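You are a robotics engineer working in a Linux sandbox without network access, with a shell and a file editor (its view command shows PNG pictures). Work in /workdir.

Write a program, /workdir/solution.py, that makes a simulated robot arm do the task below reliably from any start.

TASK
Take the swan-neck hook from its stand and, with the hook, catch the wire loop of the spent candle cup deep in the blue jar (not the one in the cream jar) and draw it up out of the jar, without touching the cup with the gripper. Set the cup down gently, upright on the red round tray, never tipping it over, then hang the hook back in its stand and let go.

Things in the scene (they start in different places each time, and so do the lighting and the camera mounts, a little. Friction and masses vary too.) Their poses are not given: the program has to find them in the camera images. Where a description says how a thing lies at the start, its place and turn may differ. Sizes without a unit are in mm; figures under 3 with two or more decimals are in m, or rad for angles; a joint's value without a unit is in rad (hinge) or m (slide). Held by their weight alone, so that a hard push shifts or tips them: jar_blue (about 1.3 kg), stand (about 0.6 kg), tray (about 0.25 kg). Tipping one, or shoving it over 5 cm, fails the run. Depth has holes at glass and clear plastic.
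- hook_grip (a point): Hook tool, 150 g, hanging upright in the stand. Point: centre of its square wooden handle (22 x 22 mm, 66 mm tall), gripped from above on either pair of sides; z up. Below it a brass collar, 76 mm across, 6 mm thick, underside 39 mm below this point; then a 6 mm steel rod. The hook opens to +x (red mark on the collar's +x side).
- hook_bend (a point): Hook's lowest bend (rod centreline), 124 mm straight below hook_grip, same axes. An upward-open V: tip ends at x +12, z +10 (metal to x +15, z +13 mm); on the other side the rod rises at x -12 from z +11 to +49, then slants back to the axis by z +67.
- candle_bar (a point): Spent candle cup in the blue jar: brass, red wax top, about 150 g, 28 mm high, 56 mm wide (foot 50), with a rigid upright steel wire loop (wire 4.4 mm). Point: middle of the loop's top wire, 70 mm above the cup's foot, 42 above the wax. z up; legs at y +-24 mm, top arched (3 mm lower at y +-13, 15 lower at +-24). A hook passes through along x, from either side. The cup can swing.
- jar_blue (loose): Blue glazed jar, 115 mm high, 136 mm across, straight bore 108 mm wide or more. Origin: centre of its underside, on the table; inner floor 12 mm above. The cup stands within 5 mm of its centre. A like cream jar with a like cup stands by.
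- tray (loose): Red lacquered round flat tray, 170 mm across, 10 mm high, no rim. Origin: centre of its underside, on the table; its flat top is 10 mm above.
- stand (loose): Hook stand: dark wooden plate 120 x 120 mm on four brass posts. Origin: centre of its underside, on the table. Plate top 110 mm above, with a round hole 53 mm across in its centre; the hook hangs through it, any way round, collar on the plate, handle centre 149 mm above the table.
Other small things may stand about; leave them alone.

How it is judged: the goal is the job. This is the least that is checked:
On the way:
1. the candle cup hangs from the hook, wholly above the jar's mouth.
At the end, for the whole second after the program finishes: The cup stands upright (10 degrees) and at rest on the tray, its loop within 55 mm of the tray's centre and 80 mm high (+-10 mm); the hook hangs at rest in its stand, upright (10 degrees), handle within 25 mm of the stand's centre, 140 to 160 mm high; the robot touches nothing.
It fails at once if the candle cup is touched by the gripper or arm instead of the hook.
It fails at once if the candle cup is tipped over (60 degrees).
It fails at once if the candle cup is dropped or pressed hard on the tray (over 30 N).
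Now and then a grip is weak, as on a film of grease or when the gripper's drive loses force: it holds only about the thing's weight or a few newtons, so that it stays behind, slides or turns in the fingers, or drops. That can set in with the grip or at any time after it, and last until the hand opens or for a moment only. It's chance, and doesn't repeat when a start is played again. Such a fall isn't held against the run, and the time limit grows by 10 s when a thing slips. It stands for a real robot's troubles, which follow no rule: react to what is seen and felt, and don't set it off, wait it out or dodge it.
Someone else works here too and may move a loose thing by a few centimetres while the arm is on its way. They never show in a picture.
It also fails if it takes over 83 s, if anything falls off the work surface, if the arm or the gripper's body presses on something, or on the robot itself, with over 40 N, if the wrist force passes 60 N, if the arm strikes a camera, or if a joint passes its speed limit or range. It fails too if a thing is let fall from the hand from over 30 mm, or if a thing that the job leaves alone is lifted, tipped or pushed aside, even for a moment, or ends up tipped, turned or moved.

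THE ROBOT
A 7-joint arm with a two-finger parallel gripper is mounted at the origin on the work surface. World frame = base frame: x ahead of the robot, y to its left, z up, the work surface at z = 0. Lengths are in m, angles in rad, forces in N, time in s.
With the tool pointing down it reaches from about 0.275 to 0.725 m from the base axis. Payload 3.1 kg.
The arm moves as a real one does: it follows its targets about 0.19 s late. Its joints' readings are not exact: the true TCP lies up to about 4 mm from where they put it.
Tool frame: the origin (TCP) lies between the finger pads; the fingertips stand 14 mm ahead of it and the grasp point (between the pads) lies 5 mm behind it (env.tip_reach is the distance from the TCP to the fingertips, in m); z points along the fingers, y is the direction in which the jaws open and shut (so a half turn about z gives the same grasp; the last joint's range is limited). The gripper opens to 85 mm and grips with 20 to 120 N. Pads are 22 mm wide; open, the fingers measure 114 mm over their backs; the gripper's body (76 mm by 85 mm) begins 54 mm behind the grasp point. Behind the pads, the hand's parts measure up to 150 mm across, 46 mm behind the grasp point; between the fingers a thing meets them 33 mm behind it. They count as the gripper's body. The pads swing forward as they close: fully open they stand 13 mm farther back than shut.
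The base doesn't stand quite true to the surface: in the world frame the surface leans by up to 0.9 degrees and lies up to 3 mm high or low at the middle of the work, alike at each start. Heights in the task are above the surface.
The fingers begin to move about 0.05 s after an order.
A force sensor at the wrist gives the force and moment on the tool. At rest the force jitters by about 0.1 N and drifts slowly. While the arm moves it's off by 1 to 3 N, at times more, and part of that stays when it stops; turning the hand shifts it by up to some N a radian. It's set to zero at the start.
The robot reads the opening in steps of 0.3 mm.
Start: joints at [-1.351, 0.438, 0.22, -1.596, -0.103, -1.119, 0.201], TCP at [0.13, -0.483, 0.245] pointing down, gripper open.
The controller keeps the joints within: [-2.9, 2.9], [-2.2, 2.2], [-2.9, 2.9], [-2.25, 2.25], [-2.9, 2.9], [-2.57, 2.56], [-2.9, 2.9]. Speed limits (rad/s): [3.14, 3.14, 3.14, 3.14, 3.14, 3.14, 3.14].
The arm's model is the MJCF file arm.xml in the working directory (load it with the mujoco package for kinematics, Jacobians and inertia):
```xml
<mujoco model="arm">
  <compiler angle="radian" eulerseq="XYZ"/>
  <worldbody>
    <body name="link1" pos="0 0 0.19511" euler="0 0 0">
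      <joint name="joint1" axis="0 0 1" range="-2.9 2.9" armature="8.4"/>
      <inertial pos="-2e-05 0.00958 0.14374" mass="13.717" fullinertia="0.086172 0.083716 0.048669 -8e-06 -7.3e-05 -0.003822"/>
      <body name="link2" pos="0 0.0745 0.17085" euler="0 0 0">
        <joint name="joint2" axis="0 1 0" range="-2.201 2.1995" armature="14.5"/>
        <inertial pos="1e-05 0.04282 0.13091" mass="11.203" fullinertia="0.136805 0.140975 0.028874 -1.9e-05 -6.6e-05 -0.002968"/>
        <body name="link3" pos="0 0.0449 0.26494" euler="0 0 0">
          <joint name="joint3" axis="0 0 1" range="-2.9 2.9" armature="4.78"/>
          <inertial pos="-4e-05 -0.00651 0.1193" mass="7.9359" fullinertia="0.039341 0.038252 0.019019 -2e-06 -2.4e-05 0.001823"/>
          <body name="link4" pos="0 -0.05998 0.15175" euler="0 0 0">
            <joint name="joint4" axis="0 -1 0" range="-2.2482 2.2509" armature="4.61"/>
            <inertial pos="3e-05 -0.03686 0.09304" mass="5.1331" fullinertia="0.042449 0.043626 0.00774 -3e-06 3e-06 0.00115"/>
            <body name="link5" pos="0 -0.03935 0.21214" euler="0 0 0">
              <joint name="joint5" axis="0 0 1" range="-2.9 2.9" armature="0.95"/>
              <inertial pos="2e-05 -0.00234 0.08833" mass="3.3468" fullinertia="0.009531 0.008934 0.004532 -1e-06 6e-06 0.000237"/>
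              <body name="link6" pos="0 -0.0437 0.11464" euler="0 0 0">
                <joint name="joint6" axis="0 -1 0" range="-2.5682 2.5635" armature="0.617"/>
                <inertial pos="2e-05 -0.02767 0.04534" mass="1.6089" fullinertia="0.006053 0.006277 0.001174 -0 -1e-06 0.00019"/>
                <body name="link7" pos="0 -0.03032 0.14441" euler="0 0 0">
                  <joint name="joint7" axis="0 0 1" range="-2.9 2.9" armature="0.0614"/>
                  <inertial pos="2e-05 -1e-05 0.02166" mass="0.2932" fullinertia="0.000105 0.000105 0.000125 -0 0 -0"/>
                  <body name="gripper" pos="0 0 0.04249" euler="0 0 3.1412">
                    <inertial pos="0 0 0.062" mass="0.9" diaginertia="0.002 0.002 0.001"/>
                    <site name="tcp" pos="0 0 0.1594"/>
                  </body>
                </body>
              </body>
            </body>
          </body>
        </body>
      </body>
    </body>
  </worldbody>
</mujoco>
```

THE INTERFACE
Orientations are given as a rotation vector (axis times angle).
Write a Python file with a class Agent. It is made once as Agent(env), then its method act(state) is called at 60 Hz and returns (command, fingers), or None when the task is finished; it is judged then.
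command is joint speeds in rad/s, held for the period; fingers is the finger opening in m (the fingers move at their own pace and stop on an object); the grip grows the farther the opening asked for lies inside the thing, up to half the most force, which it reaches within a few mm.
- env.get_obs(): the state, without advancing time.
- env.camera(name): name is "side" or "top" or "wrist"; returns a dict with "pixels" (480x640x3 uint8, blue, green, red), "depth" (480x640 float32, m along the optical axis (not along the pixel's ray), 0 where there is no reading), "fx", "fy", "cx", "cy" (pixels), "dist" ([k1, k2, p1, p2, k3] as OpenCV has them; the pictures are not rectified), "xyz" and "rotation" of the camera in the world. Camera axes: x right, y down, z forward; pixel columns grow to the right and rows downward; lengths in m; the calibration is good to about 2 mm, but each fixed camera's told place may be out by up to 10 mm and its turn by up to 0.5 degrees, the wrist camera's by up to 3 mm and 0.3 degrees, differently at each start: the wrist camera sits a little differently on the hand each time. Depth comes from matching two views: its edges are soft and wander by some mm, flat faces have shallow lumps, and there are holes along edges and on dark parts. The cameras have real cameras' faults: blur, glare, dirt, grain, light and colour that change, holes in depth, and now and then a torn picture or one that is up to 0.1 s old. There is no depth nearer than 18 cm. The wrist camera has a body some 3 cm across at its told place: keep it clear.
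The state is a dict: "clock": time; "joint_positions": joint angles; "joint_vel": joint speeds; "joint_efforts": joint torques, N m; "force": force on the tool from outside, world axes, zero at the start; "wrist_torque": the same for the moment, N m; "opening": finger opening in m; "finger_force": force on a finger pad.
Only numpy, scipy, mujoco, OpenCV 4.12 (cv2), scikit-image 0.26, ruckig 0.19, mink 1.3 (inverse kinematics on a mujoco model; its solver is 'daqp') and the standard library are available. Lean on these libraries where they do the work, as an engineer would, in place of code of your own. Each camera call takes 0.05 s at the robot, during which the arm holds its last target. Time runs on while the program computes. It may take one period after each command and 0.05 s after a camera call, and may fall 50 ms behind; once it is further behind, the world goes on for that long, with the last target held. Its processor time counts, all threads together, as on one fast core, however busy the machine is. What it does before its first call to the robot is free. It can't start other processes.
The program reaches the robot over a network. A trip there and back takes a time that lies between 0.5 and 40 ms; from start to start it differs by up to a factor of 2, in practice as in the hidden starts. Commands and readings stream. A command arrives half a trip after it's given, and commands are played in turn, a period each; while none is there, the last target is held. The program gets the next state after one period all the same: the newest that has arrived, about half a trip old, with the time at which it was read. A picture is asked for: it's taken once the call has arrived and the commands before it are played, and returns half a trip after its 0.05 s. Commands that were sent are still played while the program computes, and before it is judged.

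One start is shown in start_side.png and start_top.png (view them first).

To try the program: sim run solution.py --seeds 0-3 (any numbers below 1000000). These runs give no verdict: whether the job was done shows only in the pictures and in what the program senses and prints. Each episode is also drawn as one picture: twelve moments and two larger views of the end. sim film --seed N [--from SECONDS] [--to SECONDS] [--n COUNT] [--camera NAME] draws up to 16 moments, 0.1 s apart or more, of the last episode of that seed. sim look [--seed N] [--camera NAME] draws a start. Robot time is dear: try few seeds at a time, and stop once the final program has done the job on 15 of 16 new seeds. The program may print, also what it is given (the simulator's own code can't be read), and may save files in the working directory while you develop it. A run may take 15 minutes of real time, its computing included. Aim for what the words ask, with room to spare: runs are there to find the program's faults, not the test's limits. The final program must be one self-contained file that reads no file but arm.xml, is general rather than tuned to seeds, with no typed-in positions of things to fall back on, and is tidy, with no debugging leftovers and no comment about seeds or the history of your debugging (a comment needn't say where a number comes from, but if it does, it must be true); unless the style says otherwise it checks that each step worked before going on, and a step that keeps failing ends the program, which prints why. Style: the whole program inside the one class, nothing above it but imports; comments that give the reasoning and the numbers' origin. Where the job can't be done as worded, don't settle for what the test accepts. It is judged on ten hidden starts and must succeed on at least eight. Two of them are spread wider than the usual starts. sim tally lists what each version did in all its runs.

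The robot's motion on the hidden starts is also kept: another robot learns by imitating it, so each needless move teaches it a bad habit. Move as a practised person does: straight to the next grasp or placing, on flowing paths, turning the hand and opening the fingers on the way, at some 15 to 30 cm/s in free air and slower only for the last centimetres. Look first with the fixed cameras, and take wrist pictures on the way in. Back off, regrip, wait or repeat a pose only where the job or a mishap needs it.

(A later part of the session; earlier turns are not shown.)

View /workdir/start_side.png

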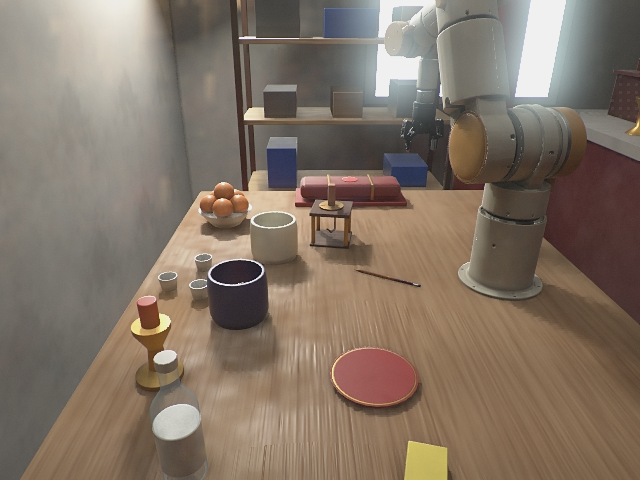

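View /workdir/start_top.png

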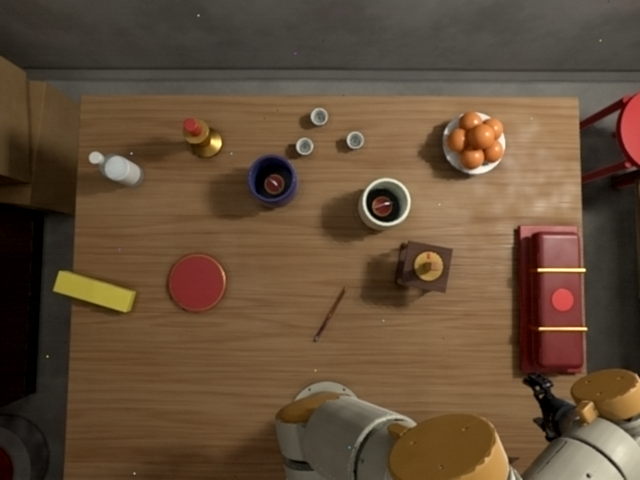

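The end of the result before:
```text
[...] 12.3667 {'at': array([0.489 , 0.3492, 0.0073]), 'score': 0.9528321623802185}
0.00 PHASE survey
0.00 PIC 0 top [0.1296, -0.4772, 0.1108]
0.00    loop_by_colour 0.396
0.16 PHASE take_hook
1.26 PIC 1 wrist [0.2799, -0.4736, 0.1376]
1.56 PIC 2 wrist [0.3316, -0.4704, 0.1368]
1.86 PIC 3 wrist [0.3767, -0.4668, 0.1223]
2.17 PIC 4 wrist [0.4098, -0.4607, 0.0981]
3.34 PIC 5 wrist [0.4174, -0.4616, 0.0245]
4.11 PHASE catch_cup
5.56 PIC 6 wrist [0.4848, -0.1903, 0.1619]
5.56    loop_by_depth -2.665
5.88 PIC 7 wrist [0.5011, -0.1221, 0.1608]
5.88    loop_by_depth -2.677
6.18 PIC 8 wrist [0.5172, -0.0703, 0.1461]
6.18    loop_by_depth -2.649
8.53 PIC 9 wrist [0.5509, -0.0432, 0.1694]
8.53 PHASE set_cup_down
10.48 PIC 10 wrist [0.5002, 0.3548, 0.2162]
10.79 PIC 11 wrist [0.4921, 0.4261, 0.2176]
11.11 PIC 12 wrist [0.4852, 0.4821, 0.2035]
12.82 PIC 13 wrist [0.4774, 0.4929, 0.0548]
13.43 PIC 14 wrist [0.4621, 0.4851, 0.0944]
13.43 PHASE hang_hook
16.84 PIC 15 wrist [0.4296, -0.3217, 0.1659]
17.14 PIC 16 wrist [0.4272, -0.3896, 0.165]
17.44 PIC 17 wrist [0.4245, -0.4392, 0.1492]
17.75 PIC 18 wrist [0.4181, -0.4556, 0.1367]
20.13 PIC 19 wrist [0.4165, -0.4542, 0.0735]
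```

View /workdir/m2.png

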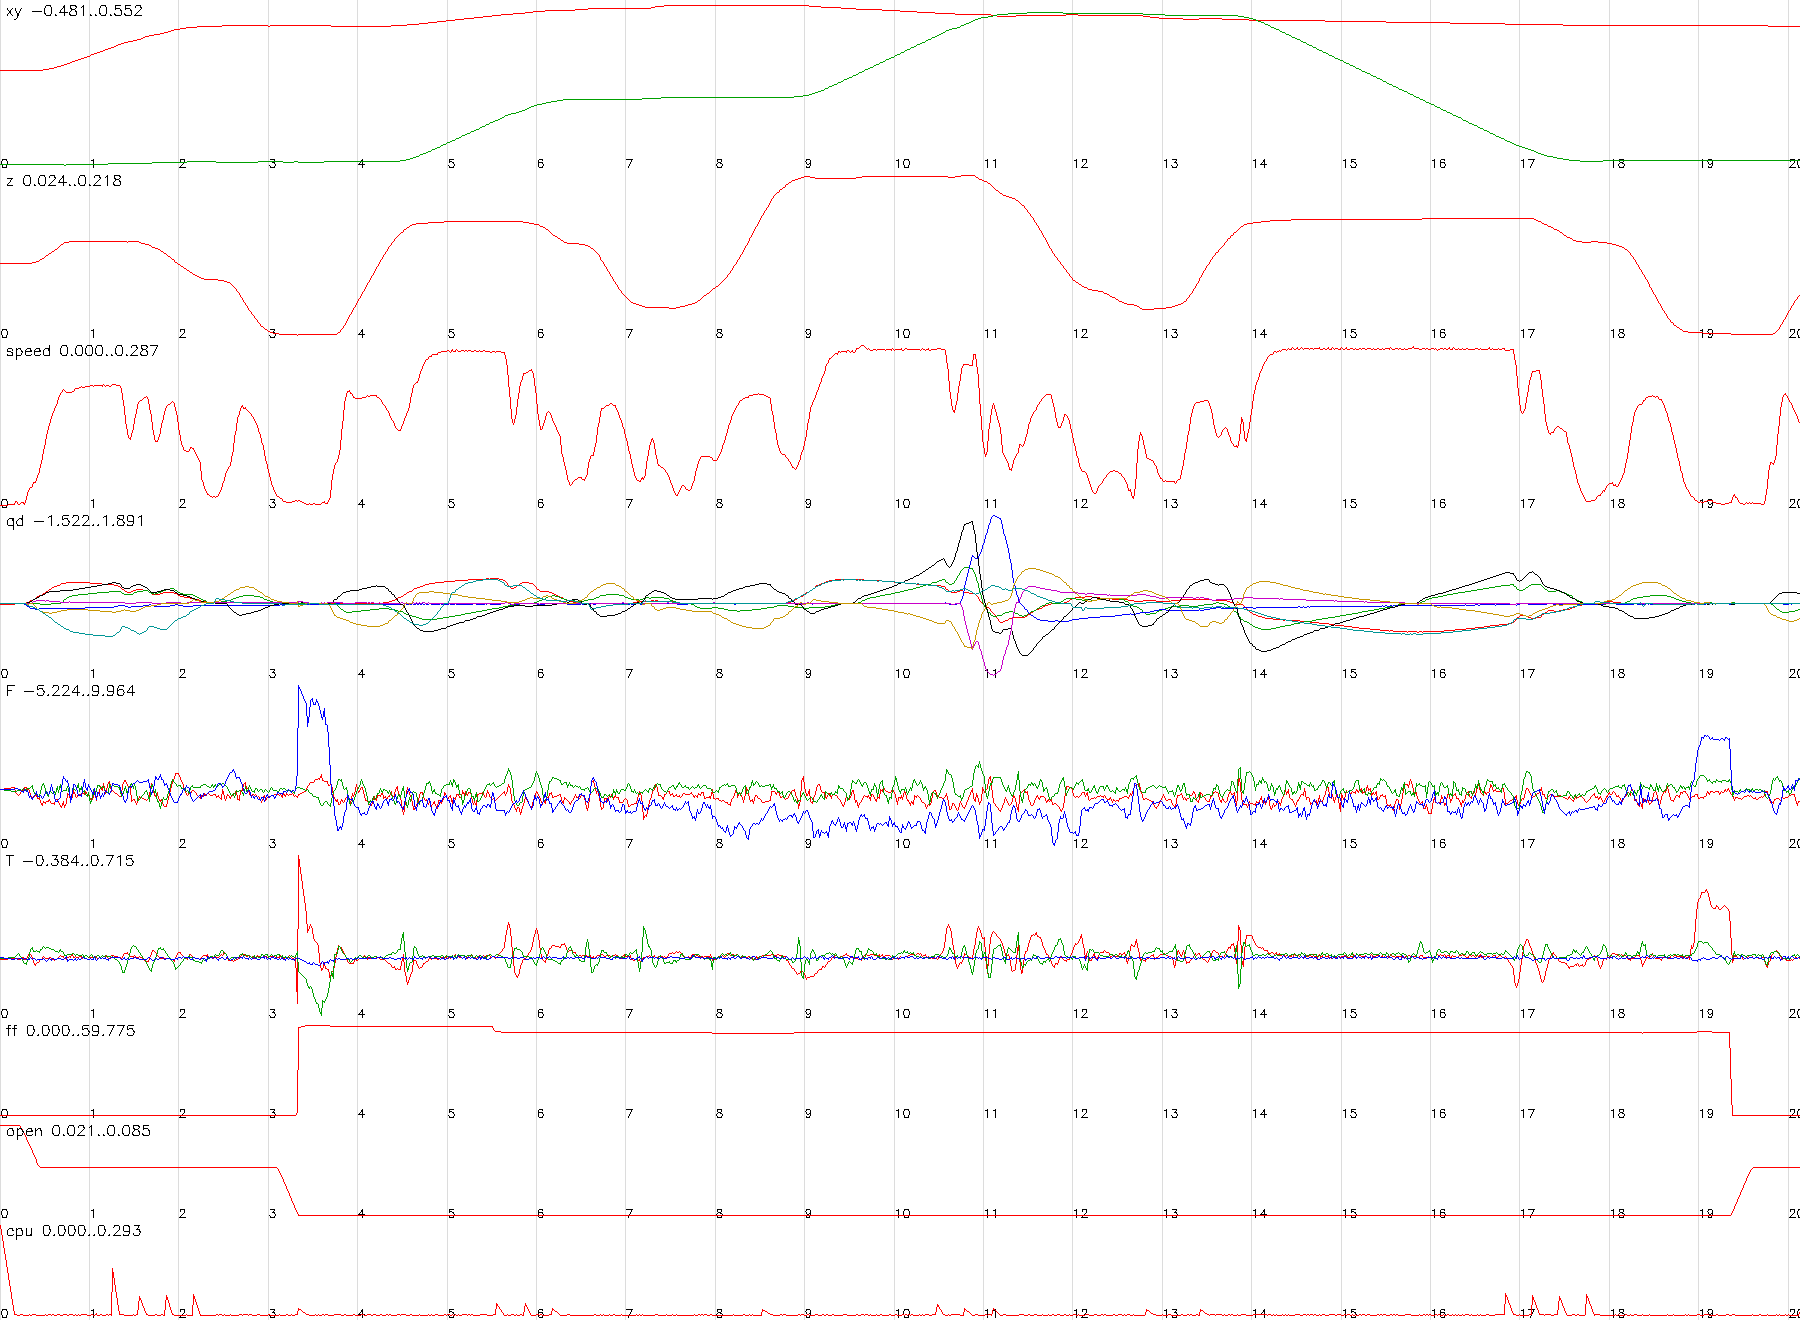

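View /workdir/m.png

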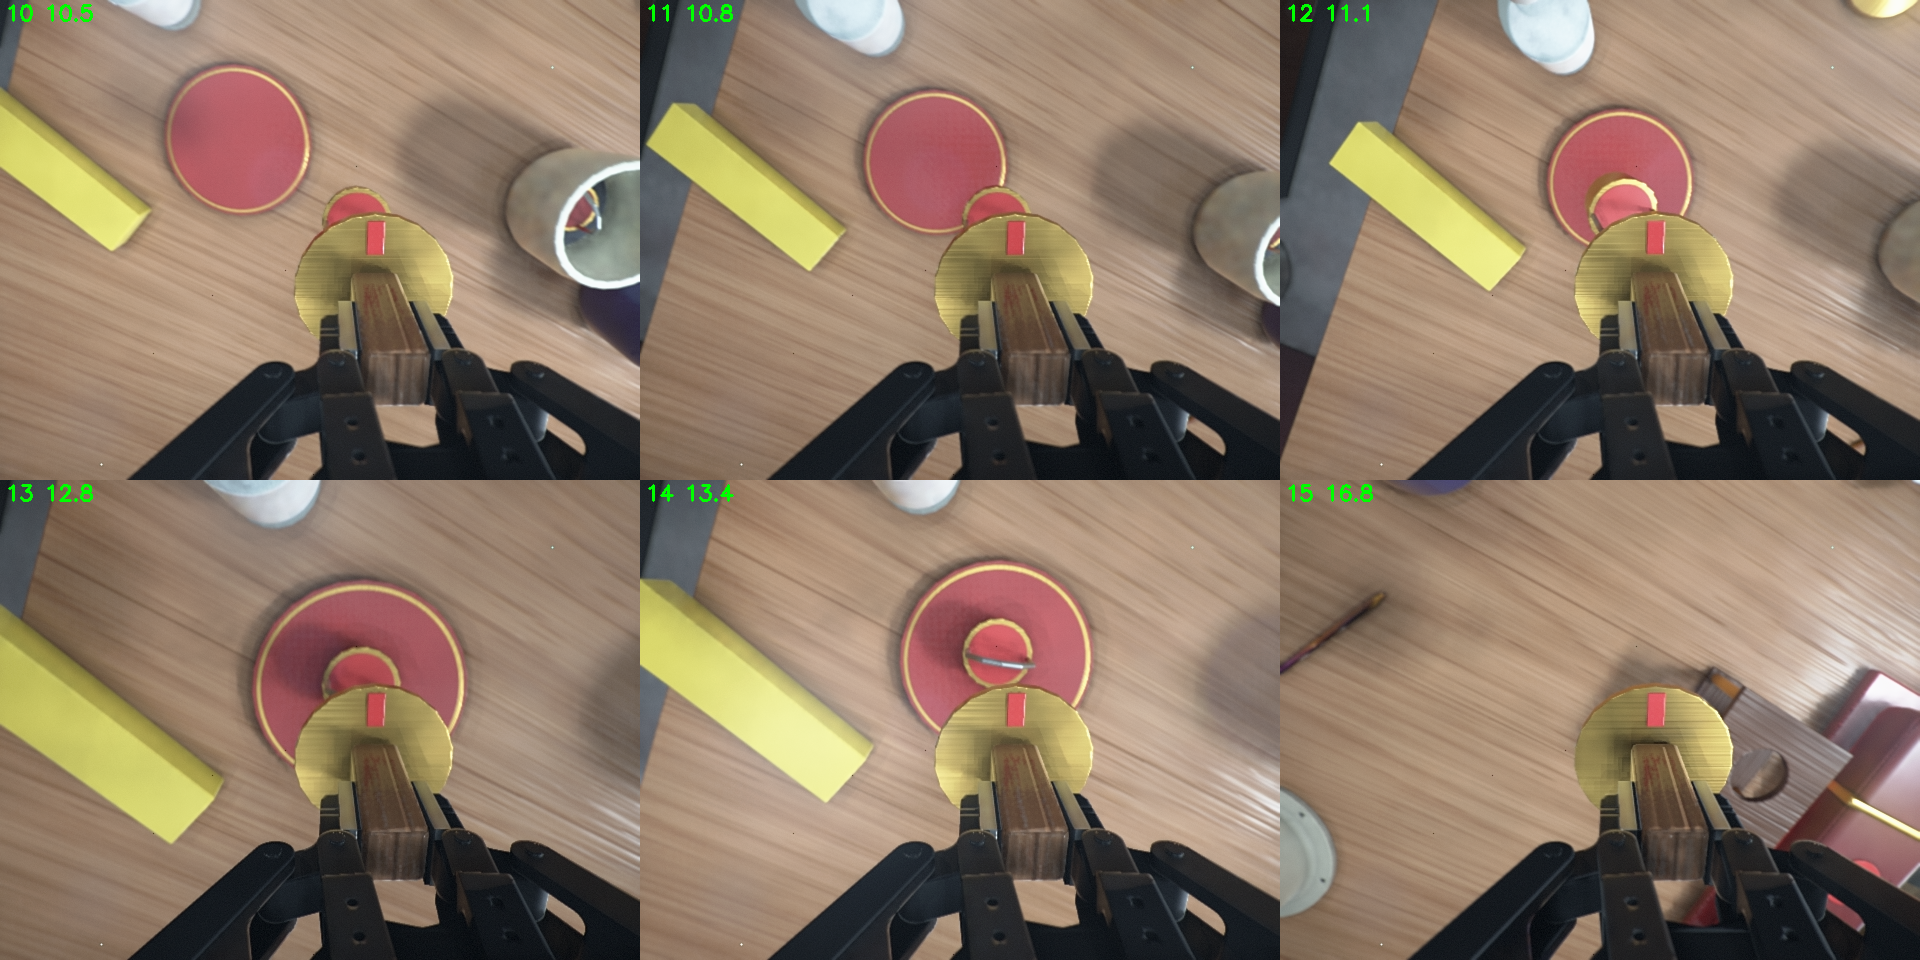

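```bash
cd /workdir; cp solution.py v1.py; python - <<'E'
old=open('v1.py').read()
per=old[old.index("    # ------------------------------------------------------------------ pictures"):]
head='''import cv2
import mink
import mujoco
import numpy as np
import ruckig
from scipy.ndimage import gaussian_filter1d
from scipy.optimize import least_squares
from scipy.spatial.transform import Rotation


class Agent:
    DT = 1 / 60
    START = np.array([-1.351, 0.438, 0.22, -1.596, -0.103, -1.119, 0.201])
    DOWN = np.diag([1.0, -1.0, -1.0])
    UP = np.array([0.0, 0.0, 1.0])

    PLATE, RIM, JAR_FLOOR, TRAY = 0.110, 0.115, 0.012, 0.010
    WAX, BAR = 0.028, 0.070
    COLLAR, HANDLE, HANDLE_TOP = 0.091, 0.124, 0.157
    HUNG = 0.025
    REACH = 0.131
    THREAD = 0.044
    SEAT = 0.063
    BACK = 0.026
    OPEN, SHUT = 0.075, 0.010

    class Mishap(Exception):
        pass

    def __init__(self, env):
        cv2.setNumThreads(1)
        self.env = env
        model = mujoco.MjModel.from_xml_path('arm.xml')
        model.site_pos[0, 2] += self.REACH
        model.jnt_range[3, 1] = -0.3
        self.sensed, self.target = mink.Configuration(model), mink.Configuration(model)
        self.tasks = [mink.FrameTask('tcp', 'site', position_cost=1.0, orientation_cost=0.05),
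                      mink.PostureTask(model, cost=[0, 0, 1, 0, 0, 0, 0], gain=0.01)]
        self.tasks[1].set_target(np.zeros(7))
        self.limits = [mink.ConfigurationLimit(model, gain=0.06),
                       mink.VelocityLimit(model, {f'joint{i}': 2.4 for i in range(1, 8)})]
        self.planner = ruckig.Ruckig(6, self.DT)
        self.plan, self.step = ruckig.InputParameter(6), ruckig.OutputParameter(6)
        together, alone = ruckig.Synchronization.Phase, ruckig.Synchronization.No
        self.plan.per_dof_synchronization = [together, together, alone, alone, alone, alone]
        self.plan.max_acceleration = [0.7, 0.7, 0.8, 4.0, 2.0, 2.0]
        self.plan.max_jerk = [5.0, 5.0, 6.0, 30.0, 15.0, 15.0]
        self.rays = {}
        self.fingers = 0.085
        self.script = None
        self.owed = 0
        self.guarded = True
        self.hook_is, self.cup_is = 'in stand', 'in jar'
        self.set_grip(0)

    def act(self, state):
        self.state = state
        self.sensed.update(state['joint_positions'])
        if self.script is None:
            q = state['joint_positions']
            self.target.update(self.START if np.abs(q - self.START).max() < 0.02 else q)
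            self.halt(self.target)
            self.script = self.job()
        try:
            trouble = self.feel()
            self.script.throw(self.Mishap(trouble)) if trouble else next(self.script)
        except StopIteration:
            return None
        for _ in range(2 if self.owed > 0 else 1):
            self.planner.update(self.plan, self.step)
            self.step.pass_to_input(self.plan)
        self.owed -= 1
        at, axes = self.to_pose(self.plan.current_position)
        self.tasks[0].set_target(mink.SE3.from_rotation_and_translation(mink.SO3.from_matrix(axes), at))
        speeds = mink.solve_ik(self.target, self.tasks, self.DT, 'daqp', damping=1e-6, limits=self.limits)
        self.target.integrate_inplace(speeds, self.DT)
        return speeds, self.fingers

    def feel(self):
        if not self.guarded:
            return None
        if self.hook_is == 'in hand' and self.state['opening'] < 0.016:
            self.hook_is, self.lost_at = 'lost', self.bend(self.sensed)
            return 'the hook slipped out of the fingers'
        if np.linalg.norm(self.state['force']) > 22:
            return 'the hand met something hard'

    # ------------------------------------------------------------------ the job

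    def job(self):
        failures = {}
        step = self.survey
        while step:
            try:
                self.guarded = True
                yield from step()
            except self.Mishap as why:
                self.guarded = False
                name = step.__name__.replace('_', ' ')
                failures[name] = failures.get(name, 0) + 1
                print(f"{self.state['clock']:.1f} s, {name}: {why}")
                yield from self.back_off()
                if failures[name] > 3:
                    print(f'Giving up: "{name}" keeps failing.')
                    return
                if step == self.survey:
                    continue
            step = self.next_step()

    def next_step(self):
        if self.hook_is == 'lost':
            return self.retrieve_hook
        if self.hook_is == 'in stand':
            return None if self.cup_is == 'on tray' else self.take_hook
        if self.cup_is == 'on hook':
            return self.set_cup_down
        return self.hang_hook if self.cup_is == 'on tray' or self.slipped() else self.catch_cup

    def back_off(self):
        pressing = np.linalg.norm(self.state['force']) > 15
        self.halt(self.sensed if pressing else self.target)
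        if self.hook_is != 'in hand':
            self.fingers = self.OPEN
        if pressing:
            yield from self.move(self.bend(self.sensed) + 0.02 * self.UP, self.hook_yaw(), 0.002)
        yield from self.settle(0.003)

    def survey(self):
        cam = self.env.camera('wrist')
        at, axes = self.hand(self.sensed)
        self.mount = np.c_[axes.T @ Rotation.from_rotvec(cam['rotation']).as_matrix(), axes.T @ (cam['xyz'] - at)]
        middle = np.array([0.45, 0.0])
        cam = self.scene = self.prepare('top', self.env.camera('top'))
        self.stand = self.find_stand(cam, middle, 0.65, 0.005)
        self.hook = self.find_hook_in_stand(cam, self.stand['at'])
        self.jar = self.find_jar(cam, middle, 0.65, 0.004)
        self.tray = self.find_tray(cam, middle, 0.65, 0.005)
        self.cup = self.find_cup(cam, self.jar['at'], self.JAR_FLOOR)
        self.cup['yaw'] = self.loop_by_colour(cam, self.cup['at'])
        for name, thing, least in (('stand', self.stand, 0.9), ('blue jar', self.jar, 0.15), ('tray', self.tray, 0.7)):
            if thing['score'] < least:
                raise self.Mishap(f'the top camera does not show the {name}')
        self.first_stand = self.stand['at']
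        yield

    def take_hook(self):
        def look(cam):
            stand = self.find_stand(cam, self.stand['at'], 0.15, 0.003)
            self.stand = stand if stand['score'] > 0.7 else self.stand
            hook = self.find_hook_in_stand(cam, self.stand['at'])
            if hook['score'] > 0.9 and hook['contrast'] > 12:
                self.hook = hook
                return goal()

        def goal():
            return self.hook['at'] + self.HUNG * self.UP, self.hook['yaw']

        self.set_grip(0)
        self.fingers = self.OPEN
        at, yaw = yield from self.approach(goal(), look, hazard=self.hook['at'][2] + 0.065, slack=0.012, until=0.012)
        yield from self.close_on_handle()
        yield from self.move(at + 0.13 * self.UP, yaw, 0.055)
        yield from self.picture()
        if self.slipped():
            raise self.Mishap('the hook slid in the fingers')
        yield from self.move(at + 0.13 * self.UP, yaw, 0.03)

    def close_on_handle(self):
        self.fingers = self.SHUT
        yield from self.until(lambda: self.state['finger_force'] > 15 or self.state['opening'] < 0.025, 1.5)
        yield from self.until(lambda: self.state['finger_force'] > 15, 0.2)
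        if not 0.018 < self.state['opening'] < 0.034:
            raise self.Mishap('the fingers did not close on the handle')
        self.hook_is = 'in hand'

    def catch_cup(self):
        in_jar = self.cup_is == 'in jar'

        def look(cam):
            if self.slipped():
                raise self.Mishap('the hook slid in the fingers')
            if in_jar:
                jar = self.find_jar(cam, self.jar['at'], 0.15, 0.003)
                self.jar = jar if jar['score'] > 0.4 else self.jar
            cup = self.find_cup(cam, self.jar['at'] if in_jar else self.cup['at'], self.cup['foot'])
            cup['yaw'] = self.loop_by_depth(cam, cup['at'])
            if cup['score'] > 0.9 and cup['yaw'] is not None:
                self.cup = cup
                return goal()

        def goal():
            yaw = self.hook_yaw() + self.wrap(2 * (self.cup['yaw'] - self.hook_yaw())) / 2
            return self.cup['at'] + self.THREAD * self.UP - self.BACK * self.heading(yaw), yaw

        rim = self.jar['at'][2] + self.RIM
        at, yaw = yield from self.approach(goal(), look, hazard=rim, slack=0.006, until=0.06)
        yield from self.move(at, yaw, 0.004)
        at = at + self.BACK * self.heading(yaw)
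        yield from self.move(at, yaw, 0.002, speed=0.08)
        top = np.r_[at[:2], rim + self.SEAT + 0.03]
        yield from self.move(top, yaw, top[2] - at[2] - 0.02, climb=0.08)
        yield from self.move(top, yaw, 0.022)
        for _ in range(3):
            if self.cup_hangs((yield from self.picture())):
                self.cup_is = 'on hook'
                return
        raise self.Mishap('the hook came up without the cup')

    def set_cup_down(self):
        def look(cam):
            tray = self.find_tray(cam, self.tray['at'], 0.2, 0.003)
            if tray['score'] > 0.6:
                self.tray = tray
                return goal()

        def goal():
            return self.tray['at'] + (self.TRAY + self.THREAD) * self.UP, self.hook_yaw()

        touch = self.tray['at'][2] + self.TRAY + self.SEAT
        at, yaw = yield from self.approach(goal(), look, hazard=touch + 0.01, slack=0.015, until=0.035, below=self.SEAT,
                                           funnel=0.05, gentle=0.025)
        yield from self.move(at, yaw, 0.003, climb=0.06)
        foot, at = at, at - 0.03 * self.heading(yaw)
        yield from self.move(at, yaw, 0.003, speed=0.09)
        yield from self.move(at + 0.11 * self.UP, yaw, 0.045)
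        for _ in range(3):
            cam = yield from self.picture()
            tray = self.find_tray(cam, self.tray['at'], 0.2, 0.003)
            cup = self.find_cup(cam, foot, self.TRAY)
            cup['yaw'] = self.loop_by_depth(cam, cup['at'])
            if cup['score'] > 0.5 and cup['yaw'] is not None and tray['score'] > 0.6:
                self.cup, self.tray = cup, tray
                if np.hypot(*(cup['at'] - tray['at'])[:2]) > 0.047:
                    self.cup_is = 'astray'
                    raise self.Mishap("the cup stands too far from the tray's centre")
                self.cup_is = 'on tray'
                yield from self.move(at + 0.11 * self.UP, yaw, 0.045)
                return
        raise self.Mishap('the cup is not seen standing on the tray')

    def hang_hook(self):
        def look(cam):
            stand = self.find_stand(cam, self.stand['at'], 0.15, 0.002, empty=True)
            if stand['score'] > 0.6:
                self.stand = stand
                return goal()

        def goal():
            return self.stand['at'] + (self.HUNG + 0.002) * self.UP, self.hook_yaw()

        plate = self.stand['at'][2] + self.PLATE
        at, yaw = yield from self.approach(goal(), look, hazard=plate + 0.003, slack=0.004, until=0.095, gentle=0.005)
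        yield from self.move(at, yaw, 0.03)
        self.aim(at, yaw, climb=0.07)
        yield from self.until(lambda: self.bend(self.sensed)[2] < at[2] + 0.002 or self.state['force'][2] > 5, 1.5)
        if self.bend(self.sensed)[2] > at[2] + 0.012:
            raise self.Mishap('the hook did not go down through the plate')
        self.hook_is, self.fingers = 'in stand', self.OPEN
        yield from self.until(lambda: self.state['opening'] > 0.034, 1.0)
        yield from self.move(at + 0.065 * self.UP, yaw, 0.003)
        for _ in range(3):
            self.hook = self.find_hook_in_stand((yield from self.picture()), self.stand['at'])
            if self.hook['score'] > 0.9 and np.linalg.norm(self.hook['at'] - self.stand['at']) < 0.02:
                return
        self.hook_is, self.lost_at = 'lost', at
        raise self.Mishap('the hook is not seen hanging in the stand')

    def retrieve_hook(self):
        self.set_grip(0)
        yield from self.move(np.r_[self.lost_at[:2], 0.19], self.hook_yaw(), 0.002)
        yield from self.settle(0.002)
        yield from self.picture()
        yield from self.picture('top')
        yield from self.picture('side')
        self.hook_is = 'in stand'
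        if np.hypot(*(self.lost_at - self.stand['at'])[:2]) > 0.05:
            self.cup_is = 'on tray'

    # ------------------------------------------------------------------ moving

    def approach(self, goal, look, hazard, slack, until, below=0.0, funnel=0.1, gentle=None):
        at, yaw = goal
        start = self.bend(self.target)
        via = self.detour(start, at)
        cruise = self.clearance(start, via, at) + below + (0.03 if below else 0.045 if self.hook_is == 'in hand' else 0.015)
        last_look, previous, sure, blind = -1.0, None, False, 0
        while True:
            lead, now = self.bend(self.target), self.bend(self.sensed)
            gap, lag_gap = np.hypot(*(lead - at)[:2]), np.hypot(*(now - at)[:2])
            if via is not None and np.hypot(*(lead - via)[:2]) < 0.13:
                via = None
            last = sure and now[2] < at[2] + until and lag_gap < slack
            if lag_gap < 0.16 and self.state['clock'] - last_look > (0.15 if last else 0.33):
                last_look = self.state['clock']
                seen = look((yield from self.picture()))
                blind = 0 if seen else blind + 1
                if blind > 6:
                    raise self.Mishap('the wrist camera does not show the target')
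                if seen:
                    sure = previous is not None and np.linalg.norm(seen[0] - previous) < max(slack / 2, 0.005)
                    previous, yaw = seen
                    at = (at + previous) / 2 if sure and np.linalg.norm(at - previous) < 0.005 else previous
                    self.aim(np.r_[at[:2], self.plan.target_position[2]], yaw) if False else None
                if last and sure:
                    self.aim(at, yaw, climb=self.plan.max_velocity[2])
                    return at, yaw
                continue
            room = lead[2] + 0.12 * min(self.plan.current_velocity[2], 0) - hazard
            turned = abs(self.wrap(self.hook_yaw() - yaw)) < 0.15 + 10 * max(room, 0)
            if sure and turned and gap < min(slack + 2 * max(room, 0), funnel):
                height = at[2]
            elif previous is not None and gap < funnel:
                height = hazard + 0.015
            else:
                height = cruise
            slow = gentle is not None and height == at[2] and lead[2] < at[2] + gentle + 0.025
            self.aim(np.r_[(at if via is None else via)[:2], height], yaw, climb=0.06 if slow else 0.16)
            yield

    @staticmethod
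    def detour(start, end):
        line = np.linspace(start[:2], end[:2], 21)
        radius = np.hypot(*line.T)
        if radius.min() > min(0.33, radius[0] - 0.02, radius[-1] - 0.02):
            return None
        return np.r_[line[radius.argmin()] * 0.37 / radius.min(), 0]

    def clearance(self, *corners):
        corners = [c[:2] for c in corners if c is not None]
        path = np.vstack([np.linspace(a, b, 25) for a, b in zip(corners, corners[1:])])
        p = self.scene['points'][::2, ::2].reshape(-1, 3)
        p = p[(p[:, 2] > self.RIM + 0.025) & (p[:, 2] < 0.3) & (p[:, 0] > 0.3)]
        p = p[np.hypot(*(p - self.first_stand)[:, :2].T) > 0.06]
        near = np.linalg.norm(p[:, None, :2] - path, axis=2).min(1, initial=1) < 0.05
        heights = np.sort(p[near, 2])
        return max(corners and self.jar['at'][2] + self.RIM, heights[-5] if len(heights) > 5 else 0)

    def move(self, at, yaw, within, **pace):
        self.aim(at, yaw, **pace)
        while np.linalg.norm(np.subtract(self.plan.target_position, self.plan.current_position)[:3]) > within:
            yield

    def settle(self, within):
        yield
        yield from self.until(lambda: np.linalg.norm(self.bend(self.sensed) - self.bend(self.target)) < within, 0.8)

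    def until(self, done, patience):
        end = self.state['clock'] + patience
        while not done() and self.state['clock'] < end:
            yield
        return done()

    def halt(self, arm):
        here = self.to_coordinates(*self.hand(arm))
        if arm is self.sensed or self.script is None:
            self.plan.current_position = here
            self.plan.current_velocity = self.plan.current_acceleration = [0.0] * 6
        self.plan.target_position = np.add(self.plan.current_position, 0.25 * np.array(self.plan.current_velocity))
        self.plan.max_velocity = [0.28, 0.28, 0.2, 1.3, 0.8, 0.8]

    def aim(self, at, yaw, speed=0.28, climb=0.2):
        axes = Rotation.from_euler('z', yaw).as_matrix() @ self.held_axes.T
        goal = self.to_coordinates(at - axes @ self.held_at, axes)
        way = np.abs(goal - self.plan.current_position)[:2] + 1e-6
        flat = speed * way.max() / np.hypot(*way)
        self.plan.target_position = goal
        self.plan.max_velocity = [flat, flat, climb, 1.3, 0.8, 0.8]

    def to_pose(self, c):
        turn = Rotation.from_rotvec([c[4], c[5], 0]) * Rotation.from_euler('z', c[3])
        return np.array(c[:3]), turn.as_matrix() @ self.DOWN

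    def to_coordinates(self, at, axes):
        lean = Rotation.align_vectors([axes[:, 2]], [-self.UP])[0]
        x = lean.inv().apply(axes[:, 0])
        bearing = np.arctan2(at[1], at[0])
        return np.r_[at, bearing + self.wrap(np.arctan2(x[1], x[0]) - bearing), lean.as_rotvec()[:2]]

    def set_grip(self, quarter_turns):
        self.held_at = np.zeros(3)
        self.held_axes = self.DOWN @ Rotation.from_euler('z', quarter_turns * np.pi / 2).as_matrix()

    def slipped(self):
        return self.held_at[2] > 0.01 or self.held_axes[2, 2] > -np.cos(0.2)

    @staticmethod
    def hand(arm):
        return arm.data.site_xpos[0].copy(), arm.data.site_xmat[0].reshape(3, 3).copy()

    def bend(self, arm):
        at, axes = self.hand(arm)
        return at + axes @ self.held_at

    def hook_yaw(self):
        x = self.to_pose(self.plan.current_position)[1] @ self.held_axes[:, 0]
        return np.arctan2(x[1], x[0])

    @staticmethod
    def heading(yaw):
        return np.array([np.cos(yaw), np.sin(yaw), 0.0])

'''
per=per.replace('''    def picture(self, name):
        return self.prepare(name, self.env.camera(name))
''','''    def picture(self, name='wrist'):
        self.owed = 4
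        yield
        yield
        cam = self.prepare(name, self.env.camera(name))
        if name == 'wrist' and self.hook_is == 'in hand':
            self.follow_hook(cam)
        return cam
''')
per=per.replace('''        evidence = 1.0 * (np.abs(above) < 0.011) - 1.0 * (above < -0.02)
''','''        evidence = 1.0 * (np.abs(above) < 0.011) - 1.0 * (above < -0.02)
        if empty:
            rows = self.project(cam, np.dstack([xy, np.full(above.shape, near[2] + self.PLATE)]))[..., 1]
            evidence[np.isnan(above) & (rows > 0) & (rows < self.collar_row(cam))] = -1
''')
per=per.replace("def find_hook_in_stand(self, cam, stand):","def find_hook_in_stand(self, cam, near):").replace("self.level(cam, stand['at'], 0.07","self.level(cam, near, 0.07")
per=per.replace("np.median(bright[(r > 0.02) & (r < 0.03)])","np.percentile(bright[(r > 0.02) & (r < 0.03)], 65)")
per=per.replace("foot * self.UP, score=score)","foot * self.UP, foot=foot, score=score)")
per=per.replace('''    @staticmethod
    def wrap''','''    def in_hand_view(self, cam):
        """The wrist picture with its pose given in the hand's frame."""
        return dict(cam, R=self.mount[:, :3], xyz=self.mount[:, 3])

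    def collar_row(self, cam):
        """The first row of the wrist picture that the held collar may hide."""
        edge = self.held_at + self.held_axes[:, 2] * self.COLLAR + [0.042, 0, 0]
        return self.project(self.in_hand_view(cam), edge)[1]

    def follow_hook(self, cam):
        """Measure how the hook sits in the fingers, from the plane and outline of its collar."""
        view = self.in_hand_view(cam)
        depth = np.where(cam['depth'] > 0, cam['depth'], np.float32('nan'))
        points = cv2.transform(self.rays['wrist'] * depth[..., None], self.mount)
        centre = self.held_at + self.held_axes[:, 2] * self.COLLAR
        p = points[np.abs(points[..., 2] - centre[2] - 0.015) < 0.035] - centre
        r = np.hypot(p[:, 0], p[:, 1])
        p = p[(r > 0.019) & (r < 0.034)]
        if len(p) < 300:
            return
        plane, keep = self.fit_plane(p)
        if keep.sum() < 300 or np.hypot(*plane[:2]) > 0.6:
            return
        xy = np.dstack(self.grid(0.07, 0.001))
        cells = np.dstack([xy, xy @ plane[:2] + plane[2]]) + centre
        seen = cv2.remap(points, self.project(view, cells), None, cv2.INTER_NEAREST, borderValue=(np.nan,) * 3)
        beyond = seen[..., 2] - cells[..., 2]
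        too_near = (cells - view['xyz']) @ view['R'][:, 2] < 0.182
        collar = np.where(np.isnan(beyond), too_near, beyond < 0.004)
        x, y = self.grid(0.044, 0.001)
        r, front = np.hypot(x, y), x > -0.012
        place, score = self.peak(self.match(collar, front & (r > 0.03) & (r <= 0.038), front & (r > 0.038) & (r <= 0.044)), xy)
        self.dbg = (place, score, plane, keep.sum())
        if score < 0.45:
            return
        up = np.r_[plane[:2], -1] / np.linalg.norm(np.r_[plane[:2], -1])
        self.held_axes = Rotation.align_vectors([up], [self.held_axes[:, 2]])[0].as_matrix() @ self.held_axes
        self.held_at = centre + np.r_[place, place @ plane[:2] + plane[2]] - up * self.COLLAR

    def cup_hangs(self, cam):
        """Whether the part of the wax that shows past the collar is where a hanging cup's would be."""
        bend = cam['xyz'] + cam['R'] @ self.mount[:, :3].T @ (self.held_at - self.mount[:, 3])
        wax = bend - (self.SEAT - self.WAX) * self.UP
        p = cam['points'][np.abs(cam['points'][..., 2] - wax[2]) < 0.014] - wax
        self.dbg = np.count_nonzero(np.hypot(p[:, 0], p[:, 1]) < 0.04)
        return self.dbg > 150

    @staticmethod
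    def fit_plane(p):
        """z = a x + b y + c through most of the points, and which those are."""
        design, keep = np.c_[p[:, :2], np.ones(len(p))], np.abs(p[:, 2] - np.median(p[:, 2])) < 0.01
        for _ in range(4):
            plane = np.linalg.lstsq(design[keep], p[keep, 2], rcond=None)[0]
            miss = np.abs(p[:, 2] - design @ plane)
            keep = miss <= 4 * np.median(miss[keep])
        return plane, keep

    @staticmethod
    def wrap''')
i=per.index("        p = p[np.abs(p[:, 2]) < 0.03]");j=per.index("        return cam\n",i)
per=per[:i]+"        cam['plane'] = self.fit_plane(p[np.abs(p[:, 2]) < 0.03])[0]\n"+per[j:]
open('solution.py','w').write(head.replace("                    self.aim(np.r_[at[:2], self.plan.target_position[2]], yaw) if False else None\n","")+per)
E
cat > t10.py <<'E'
from u import *
from solution import Agent
import glob,time
a=Agent(None)
a.mount=np.c_[np.array([[0,-0.9495,-0.3138],[1,0,0],[0,-0.3138,0.9495]]),[0.0791,-0.0221,-0.1285-.131]]
for f in sorted(glob.glob('runs/14*.pkl')):
    log,pics=pickle.load(open(f,'rb'));print(f);a.set_grip(0);st=None
    for i,c in enumerate(pics):
        a.prepare(c['name'],c)
        if i==0: s=a.find_stand(c,np.array([.45,0]),.65,.005);continue
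        if c['st']['finger_force']<10:
            s=a.find_stand(c,s['at'],.15,.003);h=a.find_hook_in_stand(c,s['at']);print(i,'stand',s['at'],'%.2f'%s['score'],h['at'],'%.2f'%h['score']);continue
        if c['phase']=='take_hook':
            s2=a.find_stand(c,s['at'],.15,.003);h=a.find_hook_in_stand(c,s['at']);print(i,'stand',s2['at'],'%.2f'%s2['score'],h['at'],'%.2f'%h['score']);continue
        t=time.time();a.follow_hook(c);t=time.time()-t;d=a.dbg;a.cup_hangs(c)
        print(i,c['phase'],'%.3f'%t,(a.held_at*1e3).round(1),((a.held_at+a.held_axes[:,2]*.091)*1e3).round(1),'%.2f'%d[1],a.dbg,a.find_stand(c,s['at'],.15,.002,True) if c['phase']=='hang_hook' else '')
E
python t10.py
```

```text
runs/1410235.pkl
1 stand [0.418  0.3475 0.0076] 1.38 [0.419  0.3475 0.0076] 1.65
2 stand [0.418  0.3475 0.0072] 1.66 [0.419  0.3475 0.0072] 1.71
3 stand [0.418  0.3475 0.0069] 1.62 [0.419  0.3475 0.0069] 1.58
4 stand [0.422  0.3495 0.0065] 0.76 [0.4195 0.3475 0.0064] 1.04
5 catch_cup 0.021 [ 1.3 -1.7 -0.1] [  1.   -1.  -91.1] 0.66 0 
6 catch_cup 0.015 [ 0.9 -1.2 -0.1] [  0.5  -0.5 -91.1] 0.58 633 
7 catch_cup 0.016 [ 0.6 -1.1 -0.1] [  0.5  -0.5 -91.1] 0.66 0 
8 catch_cup 0.016 [ 0.9 -1.7 -0. ] [  0.5  -1.  -91. ] 0.63 1194 
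9 set_cup_down 0.016 [ 1.  -1.8 -0.1] [  0.5  -1.  -91.1] 0.66 1378 
10 set_cup_down 0.015 [ 1.2 -1.2 -0.1] [  0.5  -0.5 -91.1] 0.64 1034 
11 set_cup_down 0.014 [ 0.7 -1.1 -0.1] [  0.5  -0.5 -91.1] 0.65 991 
12 set_cup_down 0.016 [ 1.4 -1.8 -0.1] [  1.   -1.  -91.1] 0.64 1667 
13 set_cup_down 0.014 [ 1.  -1.6 -0.2] [  1.   -1.  -91.2] 0.66 597 
14 set_cup_down 0.015 [ 1.1 -1.6 -0.2] [  1.   -1.  -91.2] 0.64 476 
15 hang_hook 0.015 [ 1.2 -1.6 -0.2] [  1.   -1.  -91.2] 0.65 0 {'at': array([0.4193, 0.3482, 0.0079]), 'score': 1.4371025562286377}
16 hang_hook 0.016 [ 1.6 -1.8 -0.2] [  1.   -1.  -91.2] 0.65 1363 {'at': array([0.419 , 0.3495, 0.0074]), 'score': 1.024789571762085}
17 hang_hook 0.014 [ 0.7 -1.1 -0.2] [  0.5  -0.5 -91.1] 0.60 2254 {'at': array([0.4193, 0.3502, 0.0068]), 'score': 0.9380209445953369}
18 stand [0.4225 0.352  0.0066] 1.26 [0.4245 0.353  0.0066] 1.47
runs/1410236.pkl
1 stand [0.365  0.443  0.0032] 1.18 [0.366  0.447  0.0033] 1.61
2 stand [0.368 0.446 0.003] 1.61 [0.366 0.447 0.003] 1.76
3 stand [0.368 0.446 0.003] 1.49 [0.366 0.446 0.003] 1.63
4 stand [0.371  0.4475 0.0037] 0.62 [0.3643 0.4477 0.0037] 1.17
5 catch_cup 0.012 [ 3.6 -3.3 -2.5] [  1.   -3.  -93.4] 0.62 0 
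6 catch_cup 0.012 [ 2.4 -3.4 -2.5] [  1.   -3.  -93.5] 0.56 0 
7 catch_cup 0.014 [ 2.7 -4.2 -2.4] [  1.5  -3.5 -93.4] 0.61 238 
8 catch_cup 0.013 [ 2.5 -3.9 -2.4] [  1.5  -3.5 -93.4] 0.60 854 
9 set_cup_down 0.013 [ 1.4 -2.9 -2.5] [  0.5  -2.5 -93.5] 0.59 641 
10 set_cup_down 0.012 [ 4.  -4.  -2.5] [  1.5  -3.5 -93.5] 0.62 1926 
11 set_cup_down 0.012 [ 4.  -4.1 -2.5] [  1.5  -3.5 -93.5] 0.62 766 
12 set_cup_down 0.012 [ 3.1 -3.3 -2.6] [  1.   -3.  -93.6] 0.61 993 
13 set_cup_down 0.012 [ 3.2 -3.9 -2.5] [  1.5  -3.5 -93.5] 0.61 2002 
14 set_cup_down 0.013 [ 2.6 -4.1 -2.5] [  1.5  -3.5 -93.5] 0.62 803 
15 set_cup_down 0.013 [ 3.5 -4.  -2.5] [  1.5  -3.5 -93.5] 0.63 1647 
16 set_cup_down 0.011 [ 2.1 -4.  -2.4] [  1.5  -3.5 -93.4] 0.63 274 
17 hang_hook 0.013 [ 3.2 -3.9 -2.5] [  1.5  -3.5 -93.5] 0.63 0 {'at': array([0.368, 0.446, 0.002]), 'score': 1.6376550197601318}
18 hang_hook 0.016 [ 2.6 -3.8 -2.5] [  1.5  -3.5 -93.4] 0.63 1693 {'at': array([0.3687, 0.4473, 0.0023]), 'score': 1.3267203569412231}
19 hang_hook 0.014 [ 3.2 -3.5 -2.5] [  1.   -3.  -93.5] 0.58 2065 {'at': array([0.3687, 0.4473, 0.0023]), 'score': 1.0923521518707275}
20 stand [0.3695 0.449  0.0029] 1.25 [0.3725 0.4535 0.003 ] 1.39
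runs/1419153.pkl
1 stand [ 0.5193 -0.3877  0.0001] 1.10 [ 0.5258 -0.3887  0.0001] 1.21
2 stand [ 0.5238 -0.3907  0.    ] 1.59 [ 0.5263 -0.3897  0.0001] 1.58
3 stand [ 0.5238 -0.3907 -0.0001] 1.65 [ 0.5268 -0.3902 -0.0001] 1.56
4 stand [ 0.5253 -0.3907 -0.0003] 1.36 [ 0.5273 -0.3907 -0.0003] 1.38
5 stand [ 0.5238 -0.3877 -0.0006] 0.78 [ 0.5283 -0.3917 -0.0006] 0.94
6 catch_cup 0.014 [ 1.8  0.3 -0.1] [  2.    0.  -91.1] 0.64 6 
7 catch_cup 0.016 [ 1.4 -0.7 -0.2] [  2.   -1.  -91.2] 0.64 425 
8 catch_cup 0.014 [ 1.7 -0.6 -0.1] [  2.   -1.  -91.1] 0.67 0 
9 catch_cup 0.017 [ 1.9 -0.2 -0.2] [  2.   -0.5 -91.2] 0.64 1266 
10 set_cup_down 0.016 [ 1.7 -0.2 -0.1] [  2.   -0.5 -91.1] 0.65 1024 
11 set_cup_down 0.015 [ 1.5 -0.1 -0.1] [  2.   -0.5 -91.1] 0.67 1132 
12 set_cup_down 0.014 [ 1.9 -0.3 -0.1] [  2.   -0.5 -91.1] 0.67 1505 
13 set_cup_down 0.012 [ 1.5 -0.1 -0.1] [  2.   -0.5 -91.1] 0.66 1216 
14 set_cup_down 0.016 [ 1.7 -0.1 -0.1] [  2.   -0.5 -91.1] 0.67 496 
15 set_cup_down 0.012 [ 1.7 -0.7 -0.2] [  2.   -1.  -91.2] 0.66 601 
16 hang_hook 0.014 [ 1.7 -0.7 -0.2] [  2.   -1.  -91.2] 0.62 0 {'at': array([ 0.5273, -0.3897,  0.001 ]), 'score': 1.3947674036026}
17 hang_hook 0.013 [ 1.2 -0.2 -0.2] [  1.5  -0.5 -91.2] 0.54 1 {'at': array([ 0.5263, -0.3907,  0.0006]), 'score': 1.0577106475830078}
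18 hang_hook 0.015 [ 1.6 -0.1 -0.1] [  2.   -0.5 -91.1] 0.57 2420 {'at': array([ 0.5263, -0.3927,  0.    ]), 'score': 0.9059340357780457}
19 stand [ 0.5253 -0.3907 -0.0004] 1.22 [ 0.5283 -0.3917 -0.0004] 1.30
runs/1419154.pkl
1 stand [ 0.43   -0.3465  0.0016] 1.54 [ 0.428  -0.348   0.0016] 1.53
2 stand [ 0.43   -0.3465  0.0015] 1.66 [ 0.428  -0.3485  0.0015] 1.59
3 stand [ 0.43   -0.3465  0.0012] 1.60 [ 0.428  -0.3485  0.0012] 1.53
4 stand [ 0.4315 -0.3465  0.001 ] 0.72 [ 0.428  -0.3485  0.001 ] 1.11
5 catch_cup 0.013 [ 0.9 -2.5 -0.5] [  2.   -2.  -91.5] 0.59 177 
6 catch_cup 0.014 [ 0.5 -1.6 -0.5] [  1.5  -1.  -91.5] 0.56 519 
7 catch_cup 0.013 [ 0.8 -1.6 -0.5] [  1.5  -1.  -91.5] 0.60 22 
8 catch_cup 0.012 [ 0.7 -1.5 -0.5] [  1.5  -1.  -91.5] 0.55 1198 
9 set_cup_down 0.013 [ 0.8 -2.4 -0.5] [  1.5  -2.  -91.5] 0.62 1172 
10 set_cup_down 0.013 [ 0.7 -1.3 -0.5] [  1.5  -1.  -91.5] 0.64 974 
11 set_cup_down 0.014 [ 0.5 -1.5 -0.5] [  1.5  -1.  -91.5] 0.65 1172 
12 set_cup_down 0.014 [ 0.4 -1.4 -0.5] [  1.5  -1.  -91.5] 0.65 716 
13 set_cup_down 0.013 [ 0.7 -2.  -0.5] [  1.5  -1.5 -91.5] 0.64 369 
14 hang_hook 0.016 [ 0.4 -2.  -0.5] [  1.5  -1.5 -91.5] 0.62 0 {'at': array([ 0.431 , -0.3445,  0.0016]), 'score': 1.6299335956573486}
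15 hang_hook 0.013 [ 0.3 -2.  -0.5] [  1.5  -1.5 -91.5] 0.59 100 {'at': array([ 0.431 , -0.3455,  0.0016]), 'score': 1.211121678352356}
16 hang_hook 0.012 [ 0.2 -1.9 -0.5] [  1.5  -1.5 -91.5] 0.58 1941 {'at': array([ 0.4307, -0.3478,  0.0014]), 'score': 0.9495220184326172}
17 stand [ 0.43   -0.3465  0.0012] 1.19 [ 0.432  -0.3475  0.0012] 1.38
runs/1419156.pkl
1 stand [ 0.4325 -0.2565 -0.0023] 1.26 [ 0.4355 -0.2605 -0.0023] 1.66
2 stand [ 0.4325 -0.2565 -0.0023] 1.52 [ 0.4355 -0.2605 -0.0023] 1.66
3 stand [ 0.4325 -0.2565 -0.0023] 1.66 [ 0.4355 -0.2605 -0.0023] 1.55
4 stand [ 0.4325 -0.2565 -0.0023] 1.55 [ 0.4355 -0.2605 -0.0023] 1.50
5 stand [ 0.434  -0.249  -0.0022] 0.68 [ 0.4372 -0.2612 -0.0022] 0.82
6 catch_cup 0.014 [ 3.2 -0.7 -1.4] [  3.   -1.  -92.4] 0.57 4 
7 catch_cup 0.014 [ 3.2 -0.8 -1.3] [  3.   -1.  -92.3] 0.58 357 
8 catch_cup 0.012 [ 3.3 -0.8 -1.3] [  3.   -1.  -92.3] 0.59 0 
9 catch_cup 0.012 [ 1.6 -0.8  0.7] [  2.   -1.  -90.3] 0.64 1104 
10 set_cup_down 0.012 [ 1.3 -0.7  0.8] [  2.   -1.  -90.2] 0.67 987 
11 set_cup_down 0.011 [ 1.7 -0.8  0.8] [  2.   -1.  -90.2] 0.66 983 
12 set_cup_down 0.012 [ 1.6 -1.   0.8] [  2.   -1.  -90.2] 0.66 1231 
13 set_cup_down 0.011 [ 1.7 -0.8  0.9] [  2.   -1.  -90.1] 0.64 623 
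14 set_cup_down 0.011 [ 1.3 -0.4  0.8] [  2.   -0.5 -90.2] 0.67 1664 
15 set_cup_down 0.013 [ 1.5 -0.5  0.8] [  2.   -0.5 -90.2] 0.62 1651 
16 hang_hook 0.012 [1.3 0.6 0.7] [  2.5   0.5 -90.3] 0.60 117 {'at': array([ 0.4345, -0.2555, -0.0021]), 'score': 1.7125736474990845}
17 hang_hook 0.014 [ 0.7 -0.4  0.7] [  1.5  -0.5 -90.3] 0.62 0 {'at': array([ 0.4345, -0.2565, -0.0022]), 'score': 1.2657374143600464}
18 hang_hook 0.013 [ 1.4 -0.4  0.8] [  2.   -0.5 -90.2] 0.60 2227 {'at': array([ 0.4345, -0.2575, -0.0023]), 'score': 0.9792129397392273}
19 stand [ 0.437  -0.2565 -0.0023] 1.26 [ 0.4377 -0.2592 -0.0023] 1.21
runs/1423079.pkl
1 stand [ 0.463  -0.402  -0.0004] 1.37 [ 0.461  -0.402  -0.0004] 1.58
2 stand [ 0.463  -0.402  -0.0005] 1.65 [ 0.461  -0.4025 -0.0005] 1.22
3 stand [ 0.463  -0.402  -0.0005] 1.60 [ 0.461  -0.4025 -0.0005] 1.45
4 stand [ 0.463  -0.405  -0.0003] 0.69 [ 0.46   -0.403  -0.0002] 1.05
5 catch_cup 0.010 [ 0.9 -1.2 -1.5] [  0.5  -0.5 -92.5] 0.56 225 
6 catch_cup 0.011 [ 0.6 -0.6 -1.5] [  0.5  -0.  -92.5] 0.57 404 
7 catch_cup 0.011 [ 1.  -0.9 -1.5] [  0.5  -0.5 -92.5] 0.61 38 
8 catch_cup 0.013 [-0.2 -0.8 -1.5] [  0.5  -0.5 -92.5] 0.58 1242 
9 set_cup_down 0.013 [ 0.8 -0.9 -1.5] [  0.5  -0.5 -92.5] 0.64 1189 
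10 set_cup_down 0.013 [ 0.3 -0.9 -1.4] [  0.5  -0.5 -92.4] 0.64 1032 
11 set_cup_down 0.014 [ 0.5 -1.1 -1.4] [  0.5  -0.5 -92.4] 0.64 427 
12 set_cup_down 0.014 [-0.6 -0.9 -1.5] [  0.5  -0.5 -92.5] 0.64 1640 
13 set_cup_down 0.012 [ 0.  -0.9 -1.4] [  0.5  -0.5 -92.4] 0.65 774 
14 set_cup_down 0.014 [ 0.2 -0.9 -1.5] [  0.5  -0.5 -92.5] 0.65 1290 
15 set_cup_down 0.012 [ 0.7 -0.9 -1.4] [  0.5  -0.5 -92.4] 0.64 1502 
16 hang_hook 0.013 [ 0.  -1.1 -1.6] [  0.5  -0.5 -92.6] 0.59 301 {'at': array([ 0.464 , -0.402 , -0.0007]), 'score': 1.8001854419708252}
17 hang_hook 0.013 [ 0.2 -0.9 -1.5] [  0.5  -0.5 -92.5] 0.60 2 {'at': array([ 0.463 , -0.402 , -0.0006]), 'score': 1.4194775819778442}
18 hang_hook 0.014 [ 0.4 -1.1 -1.5] [  0.5  -0.5 -92.5] 0.59 1993 {'at': array([ 0.462 , -0.404 , -0.0007]), 'score': 1.020044207572937}
19 stand [ 0.463  -0.4035 -0.0005] 1.18 [ 0.462  -0.404  -0.0005] 1.28
runs/1423398.pkl
1 stand [ 0.417  -0.454  -0.0018] 1.33 [ 0.418  -0.46   -0.0018] 1.69
2 stand [ 0.417  -0.457  -0.0018] 1.58 [ 0.4173 -0.4607 -0.0018] 1.61
3 stand [ 0.417  -0.457  -0.0018] 1.65 [ 0.417  -0.461  -0.0018] 1.70
4 stand [ 0.417  -0.457  -0.0017] 1.34 [ 0.417  -0.461  -0.0017] 1.58
5 stand [ 0.417  -0.457  -0.0015] 0.69 [ 0.417  -0.4605 -0.0015] 1.28
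6 catch_cup 0.011 [ 0.3 -2.4 -1.1] [  1.   -2.5 -92.1] 0.65 0 
7 catch_cup 0.011 [ 0.1 -2.4 -1.2] [  1.   -2.5 -92.1] 0.66 430 
8 catch_cup 0.011 [ 0.2 -2.4 -1.1] [  1.   -2.5 -92.1] 0.65 19 
9 catch_cup 0.011 [ 0.1 -2.2 -1.1] [  1.   -2.5 -92.1] 0.64 1224 
10 set_cup_down 0.011 [ 1.1 -2.  -1. ] [  1.3  -2.2 -92. ] 0.65 1110 
11 set_cup_down 0.011 [ 0.6 -2.  -1. ] [  1.3  -2.2 -92. ] 0.65 1167 
12 set_cup_down 0.009 [ 1.6 -2.  -0.9] [  1.3  -2.2 -91.9] 0.65 1964 
13 set_cup_down 0.010 [10.8 -2.   0.6] [  5.3  -2.2 -90.2] 0.67 1387 
14 set_cup_down 0.010 [10.7 -2.   0.6] [  5.3  -2.2 -90.3] 0.66 1921 
15 hang_hook 0.010 [11.1 -2.   0.5] [  5.3  -2.2 -90.3] 0.62 0 {'at': array([ 0.418 , -0.457 , -0.0006]), 'score': 1.0746378898620605}
16 hang_hook 0.011 [10.4 -2.   0.5] [  5.3  -2.2 -90.3] 0.63 0 {'at': array([ 0.417 , -0.459 , -0.0012]), 'score': 0.7817444801330566}
17 hang_hook 0.009 [11.4 -2.2  0.6] [  5.3  -2.2 -90.2] 0.65 3482 {'at': array([ 0.416 , -0.459 , -0.0015]), 'score': 0.6911047101020813}
18 hang_hook 0.009 [10.9 -2.2  0.6] [  5.3  -2.2 -90.3] 0.61 3506 {'at': array([ 0.417 , -0.457 , -0.0017]), 'score': 0.8015574812889099}
19 stand [ 0.417  -0.454  -0.0016] 1.22 [ 0.418  -0.4535 -0.0016] 1.39
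```

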